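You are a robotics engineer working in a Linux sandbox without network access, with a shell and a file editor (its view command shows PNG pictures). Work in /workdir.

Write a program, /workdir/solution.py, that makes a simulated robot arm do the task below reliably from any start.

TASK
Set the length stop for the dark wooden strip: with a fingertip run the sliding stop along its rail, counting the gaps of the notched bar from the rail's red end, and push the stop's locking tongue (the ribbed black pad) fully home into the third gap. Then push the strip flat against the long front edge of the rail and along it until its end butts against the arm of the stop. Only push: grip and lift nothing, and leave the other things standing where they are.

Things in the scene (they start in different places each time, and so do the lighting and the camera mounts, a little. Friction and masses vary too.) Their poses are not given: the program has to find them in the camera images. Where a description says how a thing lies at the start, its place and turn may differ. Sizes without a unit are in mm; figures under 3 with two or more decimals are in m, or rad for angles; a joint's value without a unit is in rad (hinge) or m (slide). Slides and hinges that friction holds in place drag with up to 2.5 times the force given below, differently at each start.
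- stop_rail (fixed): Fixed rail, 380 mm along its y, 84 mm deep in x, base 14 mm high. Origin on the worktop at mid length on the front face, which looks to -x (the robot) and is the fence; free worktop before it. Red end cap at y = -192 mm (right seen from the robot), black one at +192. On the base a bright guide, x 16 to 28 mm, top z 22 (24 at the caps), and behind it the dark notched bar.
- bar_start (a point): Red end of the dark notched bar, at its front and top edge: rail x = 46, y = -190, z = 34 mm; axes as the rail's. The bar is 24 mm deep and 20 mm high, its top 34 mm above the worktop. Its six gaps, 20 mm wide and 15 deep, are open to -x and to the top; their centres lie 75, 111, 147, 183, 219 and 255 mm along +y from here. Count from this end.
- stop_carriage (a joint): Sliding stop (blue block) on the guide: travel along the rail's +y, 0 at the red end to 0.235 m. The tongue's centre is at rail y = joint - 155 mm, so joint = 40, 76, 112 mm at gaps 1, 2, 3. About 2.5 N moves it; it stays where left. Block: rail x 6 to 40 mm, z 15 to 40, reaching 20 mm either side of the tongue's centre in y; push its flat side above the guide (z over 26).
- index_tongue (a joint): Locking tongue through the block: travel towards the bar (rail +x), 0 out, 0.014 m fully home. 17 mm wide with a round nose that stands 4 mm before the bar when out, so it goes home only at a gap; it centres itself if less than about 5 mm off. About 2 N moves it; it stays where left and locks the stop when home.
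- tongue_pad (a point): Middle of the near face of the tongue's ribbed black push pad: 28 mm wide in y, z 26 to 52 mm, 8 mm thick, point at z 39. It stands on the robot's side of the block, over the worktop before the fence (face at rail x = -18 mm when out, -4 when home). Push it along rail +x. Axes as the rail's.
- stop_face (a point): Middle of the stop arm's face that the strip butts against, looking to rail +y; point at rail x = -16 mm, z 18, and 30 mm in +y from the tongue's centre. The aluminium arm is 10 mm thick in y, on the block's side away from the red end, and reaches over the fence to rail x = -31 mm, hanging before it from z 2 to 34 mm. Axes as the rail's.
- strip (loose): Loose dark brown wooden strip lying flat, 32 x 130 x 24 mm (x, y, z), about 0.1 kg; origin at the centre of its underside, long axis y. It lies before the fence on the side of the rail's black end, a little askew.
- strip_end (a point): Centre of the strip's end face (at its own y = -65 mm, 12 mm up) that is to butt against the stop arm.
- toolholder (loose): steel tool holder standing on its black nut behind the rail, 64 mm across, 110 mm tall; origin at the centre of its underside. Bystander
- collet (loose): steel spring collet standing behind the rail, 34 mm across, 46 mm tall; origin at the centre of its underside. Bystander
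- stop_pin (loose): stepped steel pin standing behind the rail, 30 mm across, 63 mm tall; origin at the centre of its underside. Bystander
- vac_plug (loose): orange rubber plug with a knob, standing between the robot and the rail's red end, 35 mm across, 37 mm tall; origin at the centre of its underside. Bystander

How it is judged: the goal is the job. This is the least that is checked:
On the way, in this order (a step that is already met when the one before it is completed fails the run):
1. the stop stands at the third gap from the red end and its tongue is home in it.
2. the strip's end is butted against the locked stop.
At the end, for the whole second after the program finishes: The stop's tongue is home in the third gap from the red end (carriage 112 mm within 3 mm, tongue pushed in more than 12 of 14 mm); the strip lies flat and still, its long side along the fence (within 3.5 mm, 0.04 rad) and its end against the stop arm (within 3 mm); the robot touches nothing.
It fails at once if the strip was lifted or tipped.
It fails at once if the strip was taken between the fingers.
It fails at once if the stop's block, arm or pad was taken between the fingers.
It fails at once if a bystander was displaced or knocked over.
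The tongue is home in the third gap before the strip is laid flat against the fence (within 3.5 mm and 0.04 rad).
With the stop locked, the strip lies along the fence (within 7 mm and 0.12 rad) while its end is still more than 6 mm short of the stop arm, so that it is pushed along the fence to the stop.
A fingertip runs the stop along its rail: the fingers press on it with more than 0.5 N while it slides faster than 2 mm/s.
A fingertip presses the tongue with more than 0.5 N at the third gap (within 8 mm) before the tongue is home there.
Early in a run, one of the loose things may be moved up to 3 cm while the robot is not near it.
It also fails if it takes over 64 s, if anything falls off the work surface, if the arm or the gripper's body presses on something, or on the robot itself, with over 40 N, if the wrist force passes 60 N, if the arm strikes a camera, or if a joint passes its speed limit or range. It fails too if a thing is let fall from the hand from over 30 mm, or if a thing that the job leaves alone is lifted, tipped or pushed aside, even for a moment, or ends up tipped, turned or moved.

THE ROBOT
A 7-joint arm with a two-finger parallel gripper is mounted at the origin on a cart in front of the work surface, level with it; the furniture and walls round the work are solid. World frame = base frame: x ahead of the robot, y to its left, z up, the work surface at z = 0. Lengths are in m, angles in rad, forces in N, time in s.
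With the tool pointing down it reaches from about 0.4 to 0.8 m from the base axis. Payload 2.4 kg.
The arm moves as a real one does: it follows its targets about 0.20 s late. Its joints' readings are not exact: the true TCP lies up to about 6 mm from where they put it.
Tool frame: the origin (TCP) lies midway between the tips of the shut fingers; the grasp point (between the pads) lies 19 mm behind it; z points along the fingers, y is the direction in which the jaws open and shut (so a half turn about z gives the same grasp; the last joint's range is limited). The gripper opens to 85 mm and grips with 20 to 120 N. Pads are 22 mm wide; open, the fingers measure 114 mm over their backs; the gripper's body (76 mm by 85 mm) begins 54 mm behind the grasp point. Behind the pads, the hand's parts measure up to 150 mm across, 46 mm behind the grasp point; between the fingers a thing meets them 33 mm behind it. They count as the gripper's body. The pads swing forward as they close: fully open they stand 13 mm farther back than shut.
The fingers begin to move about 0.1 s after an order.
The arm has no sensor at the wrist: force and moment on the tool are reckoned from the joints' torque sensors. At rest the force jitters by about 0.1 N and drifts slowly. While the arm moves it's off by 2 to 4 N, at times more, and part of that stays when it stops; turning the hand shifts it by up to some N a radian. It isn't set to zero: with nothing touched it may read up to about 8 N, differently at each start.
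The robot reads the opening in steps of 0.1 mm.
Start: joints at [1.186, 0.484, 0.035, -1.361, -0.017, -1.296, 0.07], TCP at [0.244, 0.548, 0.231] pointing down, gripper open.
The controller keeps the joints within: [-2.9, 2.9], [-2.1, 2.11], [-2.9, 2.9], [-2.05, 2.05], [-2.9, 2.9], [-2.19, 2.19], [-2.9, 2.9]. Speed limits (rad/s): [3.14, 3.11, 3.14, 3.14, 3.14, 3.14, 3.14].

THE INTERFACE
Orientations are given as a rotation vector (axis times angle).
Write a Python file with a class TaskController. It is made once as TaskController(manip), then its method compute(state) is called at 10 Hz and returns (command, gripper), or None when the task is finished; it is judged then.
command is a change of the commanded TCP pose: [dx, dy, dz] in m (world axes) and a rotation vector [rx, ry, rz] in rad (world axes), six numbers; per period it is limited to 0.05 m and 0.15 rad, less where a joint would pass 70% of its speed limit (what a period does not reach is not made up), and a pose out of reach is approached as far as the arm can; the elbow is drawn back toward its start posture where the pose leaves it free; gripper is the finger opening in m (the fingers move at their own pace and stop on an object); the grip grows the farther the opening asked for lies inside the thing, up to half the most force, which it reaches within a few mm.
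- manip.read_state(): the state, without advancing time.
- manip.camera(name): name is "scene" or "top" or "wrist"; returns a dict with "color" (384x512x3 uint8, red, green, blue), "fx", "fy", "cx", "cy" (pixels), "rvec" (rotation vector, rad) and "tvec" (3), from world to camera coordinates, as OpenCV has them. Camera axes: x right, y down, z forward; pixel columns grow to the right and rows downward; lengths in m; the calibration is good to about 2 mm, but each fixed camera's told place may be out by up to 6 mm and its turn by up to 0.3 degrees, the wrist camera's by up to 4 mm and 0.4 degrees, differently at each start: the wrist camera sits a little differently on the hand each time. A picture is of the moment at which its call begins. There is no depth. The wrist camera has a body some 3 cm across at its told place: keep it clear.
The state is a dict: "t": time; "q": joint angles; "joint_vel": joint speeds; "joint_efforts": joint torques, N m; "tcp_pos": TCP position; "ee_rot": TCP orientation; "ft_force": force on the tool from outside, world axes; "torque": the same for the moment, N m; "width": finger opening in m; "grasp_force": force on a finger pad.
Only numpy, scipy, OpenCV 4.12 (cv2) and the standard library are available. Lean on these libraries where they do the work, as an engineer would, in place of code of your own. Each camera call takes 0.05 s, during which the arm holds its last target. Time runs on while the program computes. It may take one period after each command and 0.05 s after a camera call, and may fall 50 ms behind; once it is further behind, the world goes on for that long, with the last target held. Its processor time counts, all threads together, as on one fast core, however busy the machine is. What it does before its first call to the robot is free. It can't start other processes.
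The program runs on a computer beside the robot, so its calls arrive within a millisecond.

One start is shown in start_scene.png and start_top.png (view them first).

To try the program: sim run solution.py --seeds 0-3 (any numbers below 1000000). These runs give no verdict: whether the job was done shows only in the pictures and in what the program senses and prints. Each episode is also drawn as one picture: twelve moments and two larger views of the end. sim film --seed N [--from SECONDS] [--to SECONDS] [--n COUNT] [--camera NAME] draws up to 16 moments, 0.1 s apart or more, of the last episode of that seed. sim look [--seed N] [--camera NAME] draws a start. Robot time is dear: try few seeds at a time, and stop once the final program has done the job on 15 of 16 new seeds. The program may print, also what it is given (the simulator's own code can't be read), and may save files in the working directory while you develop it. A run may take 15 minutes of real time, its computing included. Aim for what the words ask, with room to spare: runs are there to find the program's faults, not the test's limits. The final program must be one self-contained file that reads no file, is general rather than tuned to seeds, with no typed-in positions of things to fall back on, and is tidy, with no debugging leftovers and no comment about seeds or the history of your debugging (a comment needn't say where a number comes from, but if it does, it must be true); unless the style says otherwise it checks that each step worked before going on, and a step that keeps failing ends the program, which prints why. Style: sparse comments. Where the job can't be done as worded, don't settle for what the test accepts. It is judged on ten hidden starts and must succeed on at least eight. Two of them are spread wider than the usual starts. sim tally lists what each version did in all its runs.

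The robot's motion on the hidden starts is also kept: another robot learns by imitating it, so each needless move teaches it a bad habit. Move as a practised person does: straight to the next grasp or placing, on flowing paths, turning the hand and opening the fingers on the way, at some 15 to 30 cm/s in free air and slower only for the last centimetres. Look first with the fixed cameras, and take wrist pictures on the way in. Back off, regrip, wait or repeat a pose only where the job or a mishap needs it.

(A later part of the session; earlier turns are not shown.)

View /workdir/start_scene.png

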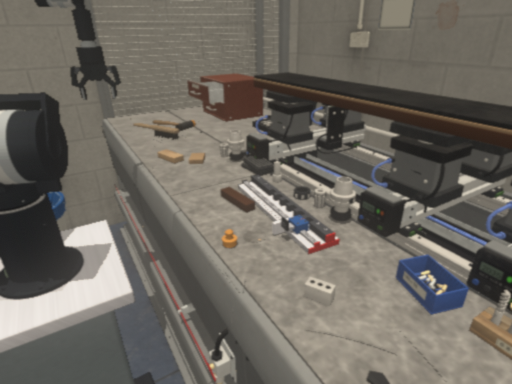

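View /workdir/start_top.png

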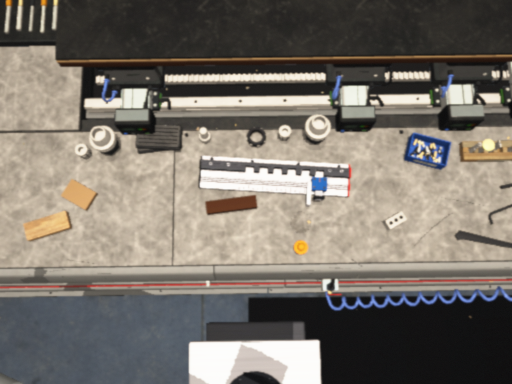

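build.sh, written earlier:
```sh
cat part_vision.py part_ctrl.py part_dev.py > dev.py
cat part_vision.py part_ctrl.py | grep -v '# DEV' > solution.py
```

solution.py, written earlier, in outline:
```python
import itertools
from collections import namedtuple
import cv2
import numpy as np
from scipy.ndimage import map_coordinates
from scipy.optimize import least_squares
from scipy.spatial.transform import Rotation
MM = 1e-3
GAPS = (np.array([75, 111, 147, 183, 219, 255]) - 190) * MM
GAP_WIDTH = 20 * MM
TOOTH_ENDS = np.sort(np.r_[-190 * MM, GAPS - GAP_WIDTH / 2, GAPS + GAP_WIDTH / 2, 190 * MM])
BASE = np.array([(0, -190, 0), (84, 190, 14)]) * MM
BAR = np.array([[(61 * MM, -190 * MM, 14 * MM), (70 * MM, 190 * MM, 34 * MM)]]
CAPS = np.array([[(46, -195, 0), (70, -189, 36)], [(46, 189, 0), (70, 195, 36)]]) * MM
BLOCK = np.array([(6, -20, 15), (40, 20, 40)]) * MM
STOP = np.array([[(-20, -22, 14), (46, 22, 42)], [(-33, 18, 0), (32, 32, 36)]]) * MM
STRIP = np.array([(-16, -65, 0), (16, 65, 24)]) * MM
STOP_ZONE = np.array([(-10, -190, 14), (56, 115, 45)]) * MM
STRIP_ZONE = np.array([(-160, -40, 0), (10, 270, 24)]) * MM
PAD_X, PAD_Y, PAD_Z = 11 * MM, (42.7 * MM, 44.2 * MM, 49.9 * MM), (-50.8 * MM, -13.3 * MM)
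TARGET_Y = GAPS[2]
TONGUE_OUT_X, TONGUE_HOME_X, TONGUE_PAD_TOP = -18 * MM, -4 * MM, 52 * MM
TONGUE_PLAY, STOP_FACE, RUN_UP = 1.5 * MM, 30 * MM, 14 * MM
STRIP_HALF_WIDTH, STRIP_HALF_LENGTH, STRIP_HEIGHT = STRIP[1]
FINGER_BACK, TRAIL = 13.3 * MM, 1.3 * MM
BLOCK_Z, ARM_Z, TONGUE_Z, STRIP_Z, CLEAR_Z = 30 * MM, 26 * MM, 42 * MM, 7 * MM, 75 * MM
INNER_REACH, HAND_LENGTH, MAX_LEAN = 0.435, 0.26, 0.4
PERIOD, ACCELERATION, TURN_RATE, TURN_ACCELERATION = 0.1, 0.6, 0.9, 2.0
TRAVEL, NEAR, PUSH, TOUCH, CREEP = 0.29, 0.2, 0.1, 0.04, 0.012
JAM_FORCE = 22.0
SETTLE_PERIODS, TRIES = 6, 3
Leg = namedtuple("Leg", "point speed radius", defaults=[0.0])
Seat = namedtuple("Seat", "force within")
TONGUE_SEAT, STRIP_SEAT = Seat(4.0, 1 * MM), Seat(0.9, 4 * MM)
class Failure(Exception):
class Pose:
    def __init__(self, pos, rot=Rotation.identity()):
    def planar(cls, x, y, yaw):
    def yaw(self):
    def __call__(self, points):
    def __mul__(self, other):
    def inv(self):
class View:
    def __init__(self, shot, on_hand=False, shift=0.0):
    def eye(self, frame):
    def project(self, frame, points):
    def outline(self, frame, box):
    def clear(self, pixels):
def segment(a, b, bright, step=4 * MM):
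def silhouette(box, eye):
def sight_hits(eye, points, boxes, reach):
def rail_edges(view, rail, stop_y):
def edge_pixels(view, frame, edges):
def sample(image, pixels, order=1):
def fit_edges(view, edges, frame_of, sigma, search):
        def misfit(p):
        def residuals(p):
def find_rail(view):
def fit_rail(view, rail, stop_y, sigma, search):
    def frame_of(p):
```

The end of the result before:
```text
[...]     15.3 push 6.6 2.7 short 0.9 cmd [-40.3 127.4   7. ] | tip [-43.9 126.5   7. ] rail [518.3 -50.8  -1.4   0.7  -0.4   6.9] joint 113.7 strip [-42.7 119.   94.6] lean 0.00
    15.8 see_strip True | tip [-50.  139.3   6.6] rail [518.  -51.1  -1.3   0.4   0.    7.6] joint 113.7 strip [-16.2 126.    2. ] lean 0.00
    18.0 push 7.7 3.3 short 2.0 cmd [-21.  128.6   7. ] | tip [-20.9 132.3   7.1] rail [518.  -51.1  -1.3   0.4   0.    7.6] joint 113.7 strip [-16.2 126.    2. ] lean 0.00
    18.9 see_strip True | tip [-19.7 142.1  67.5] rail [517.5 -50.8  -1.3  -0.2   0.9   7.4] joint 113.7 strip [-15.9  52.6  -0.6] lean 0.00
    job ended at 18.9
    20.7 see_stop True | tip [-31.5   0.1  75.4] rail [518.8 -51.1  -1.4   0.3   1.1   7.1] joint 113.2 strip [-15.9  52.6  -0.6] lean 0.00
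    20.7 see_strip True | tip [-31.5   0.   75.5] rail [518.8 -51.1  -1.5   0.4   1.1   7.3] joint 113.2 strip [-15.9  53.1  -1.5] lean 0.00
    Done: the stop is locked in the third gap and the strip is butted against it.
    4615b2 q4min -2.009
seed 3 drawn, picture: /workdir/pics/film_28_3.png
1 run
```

```bash
cd /workdir; sim film --seed 12 --from 9.4 --to 13.6 --n 12 --camera wrist; cat > t7.py <<'E'
import pickle,sys
from solution import *
np.set_printoptions(precision=3,suppress=True)
im=np.full((900,1500,3),255,'u1')
for k,h in enumerate(sys.argv[1:]):
    log,pics,m=pickle.load(open(f'data/r_{h}.pkl','rb'))
    t=np.array([l[0]['t'] for l in log]);P=np.array([l[0]['tcp_pos'] for l in log]);q=np.array([l[0]['q'] for l in log])
    v=np.linalg.norm(np.diff(P,axis=0),axis=1)/np.diff(t)
    i=q[:,3].argmin();print(h,'max dt',np.sort(np.diff(t))[-6:],'q4min',t[i],P[i],q[i])
    y0=290+300*k
    for g in (0,.1,.2,.3):cv2.line(im,(0,int(y0-g*900)),(1500,int(y0-g*900)),(200,200,200))
    cv2.polylines(im,[np.c_[t[1:]*100,y0-v*900].astype('i4')],False,(200,0,0),2)
    cv2.polylines(im,[np.c_[t*100,y0-P[:,2]*900].astype('i4')],False,(0,150,0),1)
cv2.imwrite('pics/z.png',im)
E
python3 t7.py dd0773 05bb51 4615b2
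```

View /workdir/pics/z.png

```text
picture: /workdir/pics/part_0_12.png
dd0773 max dt [0.15  0.15  0.15  0.15  0.15  0.358] q4min 9.1583 [0.38  0.181 0.015] [ 0.635  0.516 -0.159 -1.994  0.16  -0.708  0.279]
05bb51 max dt [0.15 0.15 0.15 0.15 0.15 0.35] q4min 9.85 [0.459 0.074 0.016] [ 0.306  0.531 -0.089 -1.948  0.071 -0.669  0.263]
4615b2 max dt [0.15  0.15  0.15  0.15  0.217 0.267] q4min 14.1833 [0.438 0.066 0.016] [ 0.307  0.499 -0.097 -2.009  0.078 -0.639  0.153]
```

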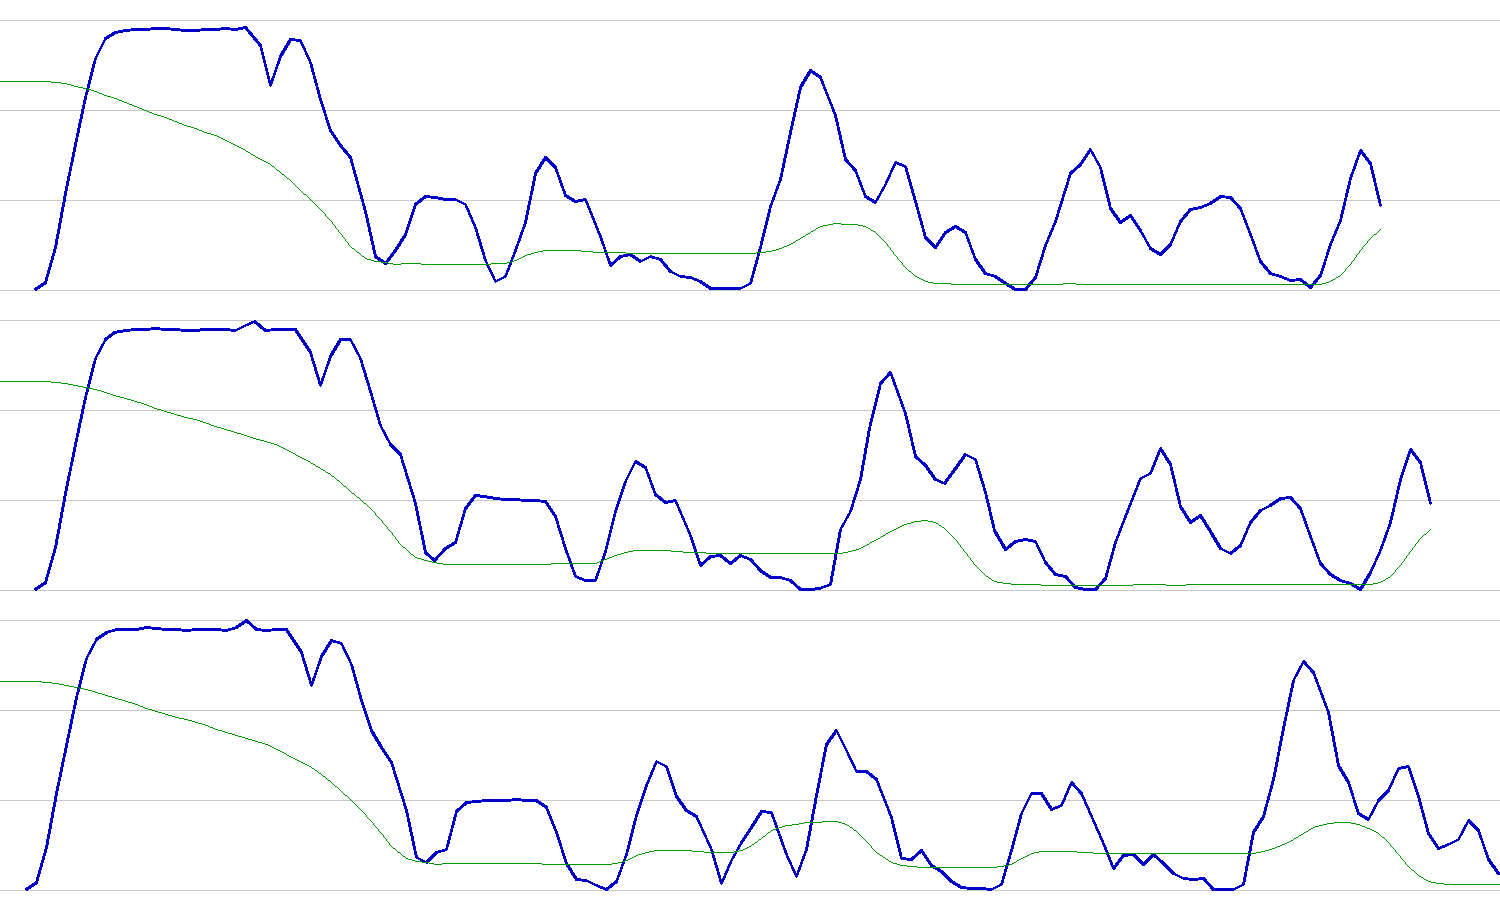

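View /workdir/pics/part_0_12.png

```bash
cd /workdir; cat solution.py; awk 'length>120' solution.py
```

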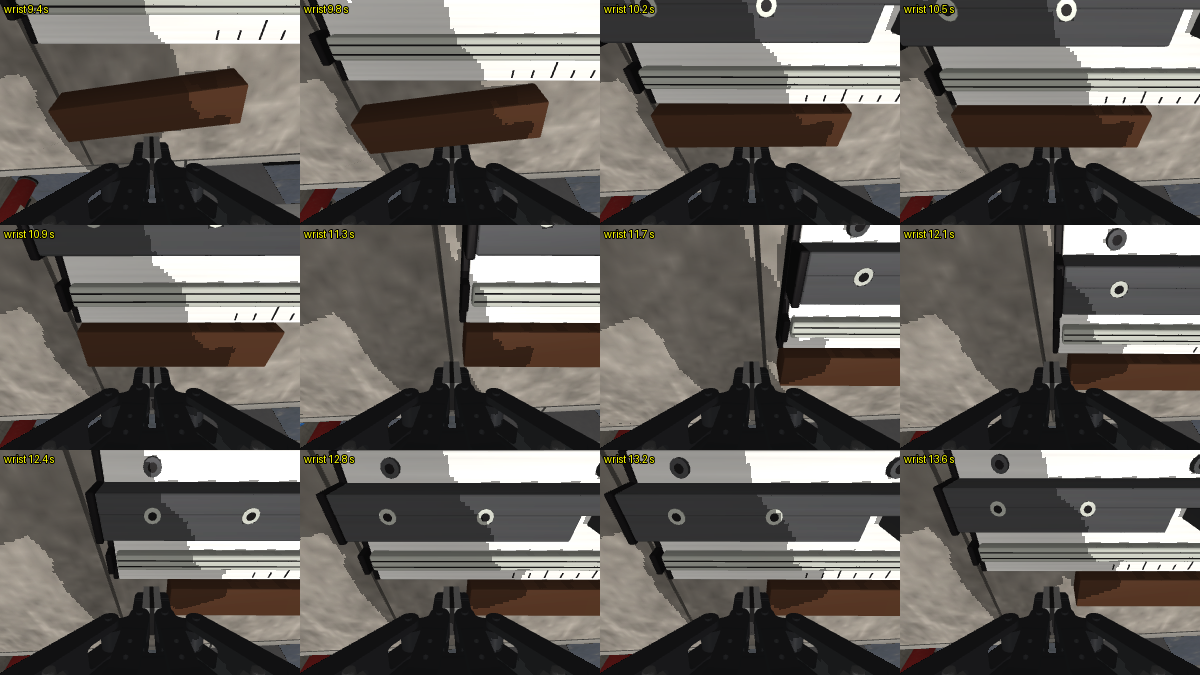

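```text
"""Set the length stop to the third gap, lock it, and push the strip home against it."""
import itertools
from collections import namedtuple

import cv2
import numpy as np
from scipy.ndimage import map_coordinates
from scipy.optimize import least_squares
from scipy.spatial.transform import Rotation

MM = 1e-3

# Geometry in the rail's frame; a box is (low corner, high corner).
GAPS = (np.array([75, 111, 147, 183, 219, 255]) - 190) * MM
GAP_WIDTH = 20 * MM
TOOTH_ENDS = np.sort(np.r_[-190 * MM, GAPS - GAP_WIDTH / 2, GAPS + GAP_WIDTH / 2, 190 * MM])
BASE = np.array([(0, -190, 0), (84, 190, 14)]) * MM
BAR = np.array([[(61 * MM, -190 * MM, 14 * MM), (70 * MM, 190 * MM, 34 * MM)]]
               + [[(46 * MM, a, 14 * MM), (70 * MM, b, 34 * MM)] for a, b in TOOTH_ENDS.reshape(-1, 2)])
CAPS = np.array([[(46, -195, 0), (70, -189, 36)], [(46, 189, 0), (70, 195, 36)]]) * MM
# The stop's parts, with y counted from the tongue's centre.
BLOCK = np.array([(6, -20, 15), (40, 20, 40)]) * MM
STOP = np.array([[(-20, -22, 14), (46, 22, 42)], [(-33, 18, 0), (32, 32, 36)]]) * MM
STRIP = np.array([(-16, -65, 0), (16, 65, 24)]) * MM
STOP_ZONE = np.array([(-10, -190, 14), (56, 115, 45)]) * MM
STRIP_ZONE = np.array([(-160, -40, 0), (10, 270, 24)]) * MM

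# The grey side faces of the open pads, in the tool's frame.
PAD_X, PAD_Y, PAD_Z = 11 * MM, (42.7 * MM, 44.2 * MM, 49.9 * MM), (-50.8 * MM, -13.3 * MM)

# The job, in the rail's frame.
TARGET_Y = GAPS[2]
TONGUE_OUT_X, TONGUE_HOME_X, TONGUE_PAD_TOP = -18 * MM, -4 * MM, 52 * MM
TONGUE_PLAY, STOP_FACE, RUN_UP = 1.5 * MM, 30 * MM, 14 * MM
STRIP_HALF_WIDTH, STRIP_HALF_LENGTH, STRIP_HEIGHT = STRIP[1]

# The shut fingers: half their thickness, how far they trail under load, and the tip's working heights.
FINGER_BACK, TRAIL = 13.3 * MM, 1.3 * MM
BLOCK_Z, ARM_Z, TONGUE_Z, STRIP_Z, CLEAR_Z = 30 * MM, 26 * MM, 42 * MM, 7 * MM, 75 * MM
INNER_REACH, HAND_LENGTH, MAX_LEAN = 0.435, 0.26, 0.4

PERIOD, ACCELERATION, TURN_RATE, TURN_ACCELERATION = 0.1, 0.6, 0.9, 2.0
TRAVEL, NEAR, PUSH, TOUCH, CREEP = 0.29, 0.2, 0.1, 0.04, 0.012
JAM_FORCE = 22.0
SETTLE_PERIODS, TRIES = 6, 3

# A straight move to `point`; the corner there is rounded from `radius` before it.
Leg = namedtuple("Leg", "point speed radius", defaults=[0.0])
# A push has seated when the finger pads feel `force` with the tip `within` reach of its expected end.
Seat = namedtuple("Seat", "force within")
TONGUE_SEAT, STRIP_SEAT = Seat(4.0, 1 * MM), Seat(0.9, 4 * MM)


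class Failure(Exception):
    pass


class Pose:
    def __init__(self, pos, rot=Rotation.identity()):
        self.pos, self.rot = np.array(pos, float), rot

    @classmethod
    def planar(cls, x, y, yaw):
        return cls((x, y, 0), Rotation.from_rotvec((0, 0, yaw)))

    @property
    def yaw(self):
        return self.rot.as_rotvec()[2]

    def __call__(self, points):
        return self.rot.apply(points) + self.pos

    def __mul__(self, other):
        return Pose(self(other.pos), self.rot * other.rot)

    def inv(self):
        return Pose(-self.rot.inv().apply(self.pos), self.rot.inv())


class View:
    """One picture; `pose` takes world points to the camera's frame."""

    def __init__(self, shot, on_hand=False, shift=0.0):
        self.rgb = shot["color"].astype(np.float32)
        self.focal = np.array([shot["fx"], shot["fy"]])
        self.centre = np.array([shot["cx"], shot["cy"]])
        self.pose = Pose(shot["tvec"] + shift, Rotation.from_rotvec(shot["rvec"]))
        self.on_hand = on_hand

    def eye(self, frame):
        return (self.pose * frame).inv().pos

    def project(self, frame, points):
        p = (self.pose * frame)(points)
        return p[:, :2] / np.maximum(p[:, 2:], 0.01) * self.focal + self.centre

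    def outline(self, frame, box):
        corners = np.array(list(itertools.product(*box.T)))
        pixels = self.project(frame, corners)
        return pixels[cv2.convexHull(pixels.astype(np.float32), returnPoints=False)[:, 0]]

    def clear(self, pixels):
        """Which pixels lie inside the picture and off the shut hand."""
        u, v = pixels.T
        free = (u > 3) & (v > 3) & (u < self.rgb.shape[1] - 4) & (v < self.rgb.shape[0] - 4)
        if self.on_hand:
            side = abs(u - self.centre[0])
            free &= (v < 268 + 0.58 * np.maximum(side - 90, 0)) & ((side > 42) | (v < 220))
        return free


def segment(a, b, bright, step=4 * MM):
    """Samples of an edge as rows of (point, direction, side that is brighter)."""
    a, b = np.array(a, float), np.array(b, float)
    length = np.linalg.norm(b - a)
    count = max(int(length / step), 2)
    points = np.linspace(a, b, 2 * count + 1)[1::2]
    return np.stack(np.broadcast_arrays(points, (b - a) / length, np.array(bright, float)), 1)


def silhouette(box, eye):
    """Samples of the outline of a dark box seen from `eye`."""
    edges = []
    for along, i, j in itertools.product(range(3), (0, 1), (0, 1)):
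        p, q = (along + 1) % 3, (along + 2) % 3
        ends, out = box.copy(), np.zeros(3)
        ends[:, p], ends[:, q] = box[i, p], box[j, q]
        out[p], out[q] = 2 * i - 1, 2 * j - 1
        facing = (eye - ends[0]) * out > 0
        if facing[p] != facing[q]:
            edges.append(segment(*ends, out, 8 * MM if along == 1 else 4 * MM))
    return np.concatenate(edges)


def sight_hits(eye, points, boxes, reach):
    """Whether the sight line to each point meets a box within `reach` times its distance."""
    t = (boxes - eye) / (points - eye + 1e-12)[:, None, None]
    enter, leave = t.min(2).max(2), t.max(2).min(2)
    return ((enter < leave) & (enter < reach)).any(1)


def rail_edges(view, rail, stop_y):
    eye = view.eye(rail)
    solids = np.concatenate([BAR, CAPS] + ([] if stop_y is None else [STOP + (0, stop_y, 0)]))
    bar = np.concatenate([silhouette(box, eye) for box in BAR])
    bar = bar[~sight_hits(eye, bar[:, 0] + MM * bar[:, 2], solids, np.inf)]
    (x0, y0, _), (x1, y1, z) = BASE
    base = np.concatenate([segment((x0, y0, z), (x0, y1, z), (1, 0, 0), 8 * MM),
                           segment((x1, y0, z), (x1, y1, z), (-1, 0, 0), 8 * MM),
                           segment((x0, y0, z), (x1, y0, z), (0, 1, 0)),
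                           segment((x0, y1, z), (x1, y1, z), (0, -1, 0))])
    edges = np.concatenate([bar, base[~sight_hits(eye, base[:, 0], solids, 1.0)]])
    return edges[view.clear(view.project(rail, edges[:, 0]))]


def edge_pixels(view, frame, edges):
    """Pixels of edge samples and their normals, pointing to the bright side."""
    at, ahead, bright = (view.project(frame, edges[:, 0] + MM * d) for d in (0, edges[:, 1], edges[:, 2]))
    normals = (ahead - at)[:, ::-1] * (1, -1)
    normals *= np.sign(np.sum(normals * (bright - at), 1, keepdims=True))
    return at, normals / (np.linalg.norm(normals, axis=1, keepdims=True) + 1e-9)


def sample(image, pixels, order=1):
    return map_coordinates(image, (pixels[..., 1], pixels[..., 0]), order=order, mode="nearest")


def fit_edges(view, edges, frame_of, sigma, search):
    """Fit parameters, zero at first and of spread `sigma`, so that the edges lie on the picture's.

    Returns them and the share of the edge samples that found a match."""
    image = np.sqrt(view.rgb[..., 1] + 4)
    at, normals = edge_pixels(view, frame_of(0 * sigma), edges)
    shifts = np.array(list(itertools.product(range(-search, search + 1, 2), repeat=2)))
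    soft = cv2.GaussianBlur(image, (0, 0), 1.0)
    trial = at[::2] + shifts[:, None]
    contrast = sample(soft, trial + 2 * normals[::2], 0) - sample(soft, trial - 2 * normals[::2], 0)
    at = at + shifts[np.clip(contrast, -2, 4).sum(1).argmax()]

    params = 0 * sigma
    for radius in (6, 4, 2.5):
        steps = np.arange(-radius, radius + 0.1, 0.5)
        line = at[:, None] + steps[:, None] * normals[:, None]
        slope = sample(image, line + 0.75 * normals[:, None]) - sample(image, line - 0.75 * normals[:, None])
        weight = np.maximum(slope, 0) ** 2 * (abs(steps - steps[slope.argmax(1), None]) <= 1.5)
        found = at + normals * ((weight @ steps) / (weight.sum(1) + 1e-9))[:, None]
        seen = slope.max(1) > 0.7

        def misfit(p):
            return np.sum((view.project(frame_of(p), edges[:, 0]) - found) * normals, 1)[seen]

        def residuals(p):
            return np.r_[np.arcsinh(misfit(p) / 0.4) * 0.15, p / sigma]

        params = least_squares(residuals, params, x_scale=sigma, max_nfev=8).x
        at, normals = edge_pixels(view, frame_of(params), edges)
    return params, np.sum(abs(misfit(params)) < 1.2) / len(edges)


def find_rail(view):
    """Match the rail's light and dark pattern in a plan of the worktop. Returns rough poses, best first."""
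    cell = 2.5 * MM
    grid = np.stack(np.meshgrid(np.arange(0.25, 0.85, cell), np.arange(-0.5, 0.5, cell), [26 * MM],
                                indexing="ij"), -1)[:, :, 0]
    pixels = view.project(Pose((0, 0, 0)), grid.reshape(-1, 3)).reshape(*grid.shape[:2], 2)
    plan = cv2.remap(view.rgb[..., 1], pixels.astype(np.float32), None, cv2.INTER_LINEAR)
    u, v = np.mgrid[-56:57, -84:85] * cell
    middle = BASE.mean(0) * (1, 1, 0)
    matches = []
    for yaw in np.arange(-0.48, 0.49, 0.04):
        x, y = u * np.cos(yaw) + v * np.sin(yaw) + middle[0], v * np.cos(yaw) - u * np.sin(yaw)
        base, *bar = ((x > lo[0]) & (x < hi[0]) & (y > lo[1]) & (y < hi[1]) for lo, hi in (BASE, *BAR))
        pattern = (base - 2.0 * np.any(bar, 0)).astype(np.float32)
        _, score, _, (col, row) = cv2.minMaxLoc(cv2.matchTemplate(plan, pattern, cv2.TM_CCOEFF_NORMED))
        matches.append((score, *grid[row + len(u) // 2, col + len(u.T) // 2, :2], yaw))
    return [Pose.planar(*match[1:]) * Pose(-middle) for match in sorted(matches, reverse=True)]


def fit_rail(view, rail, stop_y, sigma, search):
    """The rail's refined pose, or None if the picture does not show it well."""
    edges = rail_edges(view, rail, stop_y)
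    if len(edges) < 35:
        return None

    def frame_of(p):
        return Pose(rail.pos + p[:3], Rotation.from_rotvec(p[3:] + (0, 0, rail.yaw)))

    params, share = fit_edges(view, edges, frame_of, np.array(sigma), search)
    return frame_of(params) if share > 0.45 else None


def fit_mount(view, tool):
    """How far the wrist camera's frame must be shifted for the open pads to appear where they are."""
    (face, inner, outer), (root, tip) = PAD_Y, PAD_Z
    edges = []
    for s in (-1, 1):
        edges += [segment((PAD_X, s * inner, root), (PAD_X, s * inner, tip), (0, s, 0), MM),
                  segment((PAD_X, s * outer, root), (PAD_X, s * outer, tip - 12 * MM), (0, -s, 0), MM),
                  segment((-7 * MM, s * face, tip), (7 * MM, s * face, tip), (0, 0, 1), 0.5 * MM),
                  segment((PAD_X, s * face, tip), (PAD_X, s * inner, tip), (0, 0, 1), 0.2 * MM)]
    back = view.pose.rot.inv()
    params, share = fit_edges(view, np.concatenate(edges), lambda p: Pose(back.apply(p)) * tool,
                              np.full(3, 4 * MM), 16)
    return params if share > 0.6 else np.zeros(3)


def is_blue(r, g, b):
    return b - r > 0.12 * (r + g + b) + 3


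def is_brown(r, g, b):
    return (r - g > 0.085 * (r + g + b) + 2) & (b > 0.42 * g) & (r < 190)


def find_blobs(view, rail, zone, colour):
    """Outlines of the largest patches of a colour in a zone, less what the hand or the border cuts."""
    mask = np.zeros(view.rgb.shape[:2], np.uint8)
    cv2.fillConvexPoly(mask, view.outline(rail, zone).round().astype(np.int32), 1)
    mask &= colour(*cv2.split(cv2.GaussianBlur(view.rgb, (0, 0), 0.7)))
    mask = cv2.morphologyEx(mask, cv2.MORPH_OPEN, np.ones((3, 3), np.uint8))
    contours, _ = cv2.findContours(mask, cv2.RETR_EXTERNAL, cv2.CHAIN_APPROX_NONE)
    outlines = [c[view.clear(c[:, 0])] for c in contours]
    outlines = [c for c in outlines if len(c) >= 25]
    return [c[:, 0].astype(float) for c in sorted(outlines, key=cv2.contourArea, reverse=True)[:2]]


def fit_box(view, pixels, box, frame_of, guess, slides):
    """Fit a box's silhouette to an outline, also trying the fit moved by each of `slides`.

    Returns the parameters, or None if the box does not fit."""

    top = np.c_[box[:, :2], box[[1, 1], 2]]

    def outside(hull):
        sides = np.roll(hull, -1, 0) - hull
        normals = sides[:, ::-1] * (1, -1) / (np.linalg.norm(sides, axis=1, keepdims=True) + 1e-9)
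        return np.max(pixels @ normals.T - np.sum(hull * normals, 1), 1) + 0.7

    def misfit(p):
        # The sides may be dark or partly hidden, so the outline can lie anywhere on them.
        frame = frame_of(p)
        off_box, off_top = outside(view.outline(frame, box)), outside(view.outline(frame, top))
        return np.maximum(off_box, 0.08 * off_box) + np.minimum(off_top, 0)

    def refine(p, scale):
        return least_squares(misfit, p, loss="cauchy", f_scale=scale, x_scale=(MM, MM, 0.02)[:len(p)],
                             ftol=1e-3, max_nfev=12).x

    rough = refine(guess, 10.0)
    params = refine(min(rough + slides, key=lambda p: np.sum(np.log1p((misfit(p) / 3) ** 2))), 1.0)
    matched = np.sum(abs(misfit(params)) < 2.5)
    perimeter = cv2.arcLength(view.outline(frame_of(params), box).astype(np.float32), True)
    return params if matched > max(0.7 * len(pixels), 0.4 * perimeter) else None


def sight_point(view, rail, pixels, height):
    """Where the sight line through the pixels' middle meets a level of the rail's frame."""
    camera = (view.pose * rail).inv()
    ray = camera.rot.apply(np.r_[(pixels.mean(0) - view.centre) / view.focal, 1])
    return camera.pos + ray * (height - camera.pos[2]) / ray[2]


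def find_stop(view, rail):
    """The rail y of the tongue's centre, or None."""
    for pixels in find_blobs(view, rail, STOP_ZONE, is_blue):
        guess = sight_point(view, rail, pixels, BLOCK[:, 2].mean())[1:2]
        fit = fit_box(view, pixels, BLOCK, lambda p: rail * Pose((0, p[0], 0)), guess, np.arange(-4, 5)[:, None] * MM)
        if fit is not None:
            return fit[0]
    return None


def find_strip(view, rail):
    """The strip's pose in the rail's frame, or None."""
    for pixels in find_blobs(view, rail, STRIP_ZONE, is_brown):
        guess = sight_point(view, rail, pixels, STRIP[:, 2].mean()) * (1, 1, 0)
        slides = np.outer(np.arange(-65, 66, 5) * MM, (0, 1, 0))
        fit = fit_box(view, pixels, STRIP, lambda p: rail * Pose.planar(*p), guess, slides)
        if fit is not None:
            return Pose.planar(*fit)
    return None


def plan(start, velocity, route):
    """Round a route's corners and time it. Returns a point and the legs done for each period."""
    speed = np.linalg.norm(velocity)
    run_on = [Leg(start + velocity * speed / ACCELERATION / 2, speed, np.inf)] if speed > TOUCH else []
    legs = [Leg(start, speed), *run_on, *route]
    corners = np.array([leg.point for leg in legs], float)
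    lengths = np.linalg.norm(np.diff(corners, axis=0), axis=1) + 1e-9
    radii = np.array([min(leg.radius, *lengths[max(i - 1, 0):i + 1]) for i, leg in enumerate(legs)])
    radii[-1] = 0
    overlap = np.r_[1, np.maximum((radii[:-1] + radii[1:]) / lengths, 1), 1]
    radii /= np.maximum(overlap[:-1], overlap[1:])

    along = np.r_[0, np.cumsum(lengths)]
    s = np.linspace(0, along[-1], int(along[-1] / (0.25 * MM)) + 3)
    points = np.stack([np.interp(s, along, axis) for axis in corners.T], 1)
    bends = np.diff(np.diff(corners, axis=0) / lengths[:, None], axis=0)
    for at, radius, bend in zip(along[1:], radii[1:], bends):
        points += np.outer(np.maximum(radius - abs(s - at), 0) ** 2 / (4 * radius + 1e-12), bend)
    index = np.clip(np.searchsorted(along, s), 1, len(lengths))

    steps = np.diff(points, axis=0)
    ds = np.linalg.norm(steps, axis=1) + 1e-12
    arc = np.r_[0, np.cumsum(ds)]
    curvature = np.linalg.norm(np.diff(steps / ds[:, None], axis=0), axis=1) / ds[1:]
    square = np.array([leg.speed for leg in legs])[index] ** 2
    square[1:-1] = np.minimum(square[1:-1], ACCELERATION / (curvature + 1e-9))
    square[0], square[-1] = speed ** 2, 0
    gain = 2 * ACCELERATION * arc
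    square = np.minimum(np.minimum.accumulate(square - gain) + gain,
                        np.minimum.accumulate((square + gain)[::-1])[::-1] - gain)
    speeds = np.sqrt(np.maximum(square, 1e-8))
    times = np.r_[0, np.cumsum(2 * ds / (speeds[1:] + speeds[:-1]))]
    ticks = np.arange(1, np.ceil(times[-1] / PERIOD) + 1) * PERIOD
    done = np.interp(np.interp(ticks, times, s), along, np.arange(len(along)) - len(run_on))
    return list(zip(np.stack([np.interp(ticks, times, axis) for axis in points.T], 1), done))


class TaskController:
    def __init__(self, manip):
        self.manip = manip
        self.script = self.job()
        self.velocity = np.zeros(3)
        self.turn_rate = 0.0
        self.lean = 0.0

    def compute(self, state):
        self.state = state
        try:
            return next(self.script)
        except StopIteration:
            print("Done: the stop is locked in the third gap and the strip is butted against it.")
        except Failure as failure:
            print(f"Giving up: {failure}.")
        return None

    # Seeing

    def survey(self):
        """Find the rail, the stop and the strip from above, and calibrate the wrist camera's mount."""
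        self.goal = Pose(self.state["tcp_pos"], Rotation.from_rotvec(self.state["ee_rot"]))
        top = View(self.manip.camera("top"))
        for rough in find_rail(top):
            self.rail = fit_rail(top, rough, None, (0.01, 0.01, 1e-5, 1e-5, 1e-5, 0.05), 2)
            self.stop_y = self.rail and find_stop(top, self.rail)
            if self.stop_y is not None:
                break
        else:
            raise Failure("the top camera does not show the rail with its stop")
        self.strip = find_strip(top, self.rail)
        self.mount = fit_mount(View(self.manip.camera("wrist")), self.goal)

    def wrist_view(self):
        return View(self.manip.camera("wrist"), on_hand=True, shift=self.mount)

    def confirm_rail(self):
        """Carry the rail's pose over from the top camera to the hand. Returns whether that worked."""
        view = self.wrist_view()
        rail = fit_rail(view, self.rail, self.stop_y, (0.01, 0.01, 0.01, 0.005, 0.005, 0.02), 26)
        stop_y = rail and find_stop(view, rail)
        # A fit that is one gap out would put the stop far from where the top camera saw it.
        if stop_y is None or abs(stop_y - self.stop_y) > 10 * MM:
            return False
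        self.rail, self.stop_y = rail, stop_y
        return True

    def track_rail(self):
        """Refresh the rail's pose from a wrist picture, which is returned."""
        view = self.wrist_view()
        sigma = (2 * MM, 3 * MM, MM, 0.005, 0.005, 0.005)
        self.rail = fit_rail(view, self.rail, self.stop_y, sigma, 14) or self.rail
        return view

    def see_stop(self):
        stop_y = find_stop(self.track_rail(), self.rail)
        self.stop_y = self.stop_y if stop_y is None else stop_y
        return stop_y is not None

    def see_strip(self):
        strip = find_strip(self.track_rail(), self.rail)
        self.strip = strip or self.strip
        return strip is not None

    def search(self, see, name, viewpoint):
        """Look for a thing, going to `viewpoint` and then higher if it does not show from here."""
        for rise in range(TRIES + 1):
            if see():
                return
            yield from self.follow([Leg(np.add(viewpoint, (0, 0, 25 * MM * rise)), NEAR)])
        raise Failure(f"the wrist camera does not show the {name}")

    # Moving; all routes are in the rail's frame

    @property
    def tip(self):
        """The fingertip as commanded."""
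        return self.rail.inv()(self.goal.pos)

    @property
    def measured_tip(self):
        return self.rail.inv()(self.state["tcp_pos"])

    def lean_for(self, point):
        """Tip the hand's top away from the base as far as it takes to reach a point close to it."""
        self.lean = np.clip((INNER_REACH - np.linalg.norm(self.rail(point)[:2])) / HAND_LENGTH, 0, MAX_LEAN)

    def front(self, height):
        """How far the fingers' front edge stands before the tip at a height above it."""
        return PAD_X / np.cos(self.lean) + height * np.tan(self.lean)

    def command(self, point):
        """One period's command: go to `point`, turn on towards the working orientation, fingers shut."""
        wanted = Rotation.from_euler("xyz", (np.pi, self.lean, self.rail.yaw))
        turn = (wanted * self.goal.rot.inv()).as_rotvec()
        angle = np.linalg.norm(turn)
        self.turn_rate = min(self.turn_rate + TURN_ACCELERATION * PERIOD, TURN_RATE,
                             np.sqrt(TURN_ACCELERATION * angle), angle / PERIOD)
        turn *= self.turn_rate * PERIOD / (angle + 1e-12)
        step = self.rail(point) - self.goal.pos
        self.velocity = (point - self.tip) / PERIOD
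        self.goal = Pose(self.goal.pos + step, Rotation.from_rotvec(turn) * self.goal.rot)
        return np.r_[step, turn], 0.0

    def follow(self, route, legs=np.inf):
        """Follow a route, or hand back in mid flight once `legs` of it are done."""
        for point, done in plan(self.tip, self.velocity, route):
            yield self.command(point)
            if done >= legs:
                return
        self.velocity = np.zeros(3)

    def push(self, approach, stroke, seat=None, check=None):
        """Follow `approach`, then `stroke` until it ends, seats or jams. Returns how far short the tip is.

        `check` is called between the two, where the hand is slow and a picture sharp, and may call it off."""
        end = np.array(stroke[-1].point)
        ahead = end - approach[-1].point
        ahead /= np.linalg.norm(ahead)
        if seat:
            stroke = [*stroke[:-1], stroke[-1]._replace(point=end - 4.5 * MM * ahead),
                      Leg(end + 6 * MM * ahead, CREEP)]
        steps = plan(self.tip, self.velocity, approach + stroke)
        first = sum(done < len(approach) for _, done in steps) + 1
        for point, _ in steps[:first]:
            yield self.command(point)

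        idle, short = self.state["ft_force"], np.inf
        if check is None or check():
            for point, _ in steps[first:] + steps[-1:] * SETTLE_PERIODS:
                yield self.command(point)
                resistance = (idle - self.state["ft_force"]) @ self.rail.rot.apply(ahead)
                short = (end - self.measured_tip) @ ahead
                there = (short < seat.within and self.state["grasp_force"] > seat.force) if seat else short < 2 * MM
                if there or resistance > JAM_FORCE:
                    break
        self.velocity, self.back = np.zeros(3), -ahead
        return short

    def withdraw(self):
        """Back off from the last push and rise clear of everything on the rail."""
        x, y, z = self.tip if self.velocity.any() else self.measured_tip + 10 * MM * self.back
        yield from self.follow([Leg((x, y, z), NEAR, 7 * MM), Leg((x, y, max(z, CLEAR_Z)), NEAR)])

    # The job

    def fly_in(self):
        viewpoint = (15 * MM, -20 * MM, 0.15)
        yield from self.follow([Leg(viewpoint, TRAVEL, 0.1), *self.stop_route()[0]], legs=1)
        yield from self.search(self.confirm_rail, "rail with its stop", viewpoint)
        if self.strip is None:
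            yield from self.search(self.see_strip, "strip", (-40 * MM, STRIP_ZONE[:, 1].mean(), 0.15))

    def stop_route(self):
        """The way down beside the stop, and the stroke that takes it to the gap."""
        if self.stop_y < TARGET_Y:
            side, x, face, z = -1, BLOCK[:, 0].mean(), BLOCK[1, 1], BLOCK_Z
        else:
            side, x, face, z = 1, 0.0, STOP_FACE, ARM_Z
        contact = side * (face + FINGER_BACK)
        landing = self.stop_y + contact + side * 11 * MM
        approach = [Leg((x, landing, CLEAR_Z + 5 * MM), TRAVEL, 40 * MM), Leg((x, landing, z), NEAR, 7 * MM)]
        stroke = [Leg((x, self.stop_y + contact, z), TOUCH), Leg((x, TARGET_Y + contact - side * TRAIL, z), PUSH)]
        return approach, stroke

    def tongue_route(self):
        """The way round the stop to its pad, and the stroke that takes the tongue home."""
        self.lean_for((TONGUE_OUT_X - 28 * MM, TARGET_Y, 0))
        reach = self.front(TONGUE_PAD_TOP - TONGUE_Z)
        before = TONGUE_OUT_X - 16 * MM - reach
        x, y, z = self.tip
        approach = []
        if z < TONGUE_Z:
            y, z = y + 6 * MM * self.back[1], TONGUE_Z + 3 * MM
            approach.append(Leg((x - 10 * MM, y, z), NEAR, 15 * MM))
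        approach += [Leg((before, y, z), NEAR, 20 * MM), Leg((before, TARGET_Y, TONGUE_Z), NEAR, 13 * MM)]
        return approach, [Leg((TONGUE_HOME_X - reach, TARGET_Y, TONGUE_Z), TOUCH)]

    def stop_at_gap(self):
        return abs(self.stop_y - TARGET_Y) < 3.5 * MM

    def set_stop(self):
        for _ in range(TRIES):
            if not self.stop_at_gap():
                yield from self.push(*self.stop_route(), check=self.track_rail)
            short = yield from self.push(*self.tongue_route(), TONGUE_SEAT,
                                         check=lambda: self.see_stop() and self.stop_at_gap())
            if short < 1.8 * MM and self.state["grasp_force"] > TONGUE_SEAT.force:
                return
            yield from self.withdraw()
            yield from self.search(self.see_stop, "stop", (-20 * MM, TARGET_Y, CLEAR_Z))
        raise Failure("the tongue will not go home" if self.stop_at_gap() else "the stop will not go to the third gap")

    def cross_to_strip(self):
        viewpoint = self.strip.pos + (-20 * MM, -45 * MM, CLEAR_Z + 5 * MM)
        route = [Leg(self.measured_tip + 14 * MM * self.back, NEAR, 11 * MM), Leg(viewpoint, TRAVEL, 30 * MM)]
        yield from self.follow(route + self.fence_route()[0], legs=1.95)
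        yield from self.search(self.see_strip, "strip", viewpoint)

    def fence_route(self):
        """The way down before the strip's middle, and the stroke that lays it against the fence."""
        x, y, _ = self.strip((-STRIP_HALF_WIDTH, 0, 0))
        y = min(y, BASE[1, 1] - 20 * MM)
        gap = 10 * MM + FINGER_BACK * abs(np.tan(self.strip.yaw))
        self.lean_for((x - gap - 15 * MM, y, 0))
        reach = self.front(STRIP_HEIGHT - STRIP_Z)
        touch, flat = x - reach, -2 * STRIP_HALF_WIDTH - reach
        approach = [Leg((touch - gap, y, 60 * MM), TRAVEL, 35 * MM), Leg((touch - gap, y, STRIP_Z), NEAR, 8 * MM)]
        # A strip that lies close to the stop's arm is carried away from it on the way in.
        drift = max(min(RUN_UP - self.strip_short(), 0.35 * (flat - touch)), 0)
        return approach, [Leg((min(touch, flat - 6 * MM), y, STRIP_Z), TOUCH), Leg((flat, y + drift, STRIP_Z), PUSH)]

    def butt_route(self):
        """The way round to the strip's far end, and the stroke along the fence to the stop's arm."""
        touch = self.strip.pos[1] + STRIP_HALF_LENGTH + FINGER_BACK
        butted = TARGET_Y + STOP_FACE + 2 * STRIP_HALF_LENGTH + FINGER_BACK
        lane = -2 * STRIP_HALF_WIDTH - self.front(STRIP_HEIGHT - STRIP_Z) - 9 * MM
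        # Pushing outboard of the strip's middle, and drifting inwards, keeps it on the fence.
        x = -STRIP_HALF_WIDTH - 5 * MM - (STRIP_HEIGHT - STRIP_Z) * np.tan(self.lean)
        approach = [Leg((lane, touch + 12 * MM, self.tip[2]), NEAR, 20 * MM),
                    Leg((x - 2 * MM, touch + 12 * MM, STRIP_Z), NEAR, 9 * MM)]
        stroke = [Leg((x - 2 * MM, max(touch, butted + 6 * MM), STRIP_Z), TOUCH), Leg((x, butted, STRIP_Z), PUSH)]
        return approach, stroke

    def flatten_strip(self):
        """Push the strip to the fence and set off along it. Returns whether it lies flat."""
        yield from self.push(*self.fence_route(), STRIP_SEAT)
        approach, _ = self.butt_route()
        off = Leg((approach[0].point[0], *self.tip[1:]), NEAR, 7 * MM)
        yield from self.follow([off, *approach], legs=1.3)
        return self.see_strip() and self.strip_flat()

    def strip_flat(self):
        return abs(self.strip.pos[0] + STRIP_HALF_WIDTH) + STRIP_HALF_LENGTH * abs(self.strip.yaw) < 2 * MM

    def strip_short(self):
        return self.strip.pos[1] - STRIP_HALF_LENGTH - TARGET_Y - STOP_FACE

    def place_strip(self):
        for _ in range(TRIES):
            if self.strip_flat() or (yield from self.flatten_strip()):
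                yield from self.push(*self.butt_route(), STRIP_SEAT)
            yield from self.withdraw()
            yield from self.search(self.see_strip, "strip", (-40 * MM, self.strip.pos[1], CLEAR_Z))
            if self.strip_flat() and abs(self.strip_short()) < TONGUE_PLAY + 1.5 * MM:
                return
        raise Failure("the strip will not " + ("reach the stop" if self.strip_flat() else "lie flat on the fence"))

    def job(self):
        self.survey()
        yield from self.fly_in()
        yield from self.set_stop()
        yield from self.cross_to_strip()
        yield from self.place_strip()
```

```bash
cd /workdir; python3 - <<'E'
def rep(a,b):
    global s
    assert s.count(a)==1,(s.count(a),a)
    s=s.replace(a,b)
s=open('part_vision.py').read()
rep("0.435, 0.26, 0.4","0.445, 0.27, 0.42")
rep("    plan = cv2.remap","    worktop = cv2.remap");rep("matchTemplate(plan,","matchTemplate(worktop,")
rep('does not fit."""\n\n    top','does not fit."""\n    top')
rep('''"""How far the wrist camera's frame must be shifted for the open pads to appear where they are."""''','''"""The shift of the wrist camera's frame that puts the open pads where they are; zero if they do not show."""''')
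rep('''# The stop's parts, with y counted from the tongue's centre.
''','''# The stop's block, and boxes round all of the stop, with y counted from the tongue's centre.
''')
rep('''STRIP = np.array([(-16, -65, 0), (16, 65, 24)]) * MM
STOP_ZONE''','''# The strip in its own frame, and the spaces searched for the stop and the strip.
STRIP = np.array([(-16, -65, 0), (16, 65, 24)]) * MM
STOP_ZONE''')
rep('''
    def eye(self, frame):
        return (self.pose * frame).inv().pos
''','')
rep("view.eye(rail)","(view.pose * rail).inv().pos")
rep("1), 1) + 0.7","1), 1) + OUTLINE_INSET")
rep("JAM_FORCE = 22.0\n","JAM_FORCE = 22.0\nOUTLINE_INSET = 0.7  # pixels\n")
open('part_vision.py','w').write(s)
E
sh build.sh; grep -n -i 'dev\|seed' solution.py; sim run solution.py --seeds 100-107
```

```text
seed 100: ran (18.4 s, 0.05 s of it while the program computed)
  peaks (forces smoothed over 0.04 s; joint_speed as a share of its limit): {'wrist_N': 14.33, 'joint_speed': 0.23}
  printed:
    Done: the stop is locked in the third gap and the strip is butted against it.
seed 101: ran (15.92 s, 0.22 s of it while the program computed)
  peaks (forces smoothed over 0.04 s; joint_speed as a share of its limit): {'wrist_N': 14.39, 'joint_speed': 0.21}
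  printed:
    Done: the stop is locked in the third gap and the strip is butted against it.
seed 102: ran (15.56 s, 0.06 s of it while the program computed)
  peaks (forces smoothed over 0.04 s; joint_speed as a share of its limit): {'wrist_N': 18.69, 'joint_speed': 0.21}
  printed:
    Done: the stop is locked in the third gap and the strip is butted against it.
seed 103: ran (15.17 s, 0.17 s of it while the program computed)
  peaks (forces smoothed over 0.04 s; joint_speed as a share of its limit): {'wrist_N': 14.03, 'joint_speed': 0.21}
  printed:
    Done: the stop is locked in the third gap and the strip is butted against it.
seed 104: ran (15.22 s, 0.22 s of it while the program computed)
  peaks (forces smoothed over 0.04 s; joint_speed as a share of its limit): {'wrist_N': 14.14, 'joint_speed': 0.23}
  printed:
    Done: the stop is locked in the third gap and the strip is butted against it.
seed 105: ran (15.54 s, 0.24 s of it while the program computed)
  peaks (forces smoothed over 0.04 s; joint_speed as a share of its limit): {'wrist_N': 19.48, 'joint_speed': 0.19}
  printed:
    Done: the stop is locked in the third gap and the strip is butted against it.
seed 106: ran (14.97 s, 0.07 s of it while the program computed)
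  peaks (forces smoothed over 0.04 s; joint_speed as a share of its limit): {'wrist_N': 13.83, 'joint_speed': 0.21}
  printed:
    Done: the stop is locked in the third gap and the strip is butted against it.
seed 107: ran (15.7 s)
  peaks (forces smoothed over 0.04 s; joint_speed as a share of its limit): {'wrist_N': 15.26, 'joint_speed': 0.22}
  printed:
    Done: the stop is locked in the third gap and the strip is butted against it.
seed 100 drawn, picture: /workdir/pics/film_36_100.png
seed 101 drawn, picture: /workdir/pics/film_36_101.png
seed 102 drawn, picture: /workdir/pics/film_36_102.png
seed 103 drawn, picture: /workdir/pics/film_36_103.png
seed 104 drawn, picture: /workdir/pics/film_36_104.png
seed 105 drawn, picture: /workdir/pics/film_36_105.png
seed 106 drawn, picture: /workdir/pics/film_36_106.png
seed 107 drawn, picture: /workdir/pics/film_36_107.png
8 run
```

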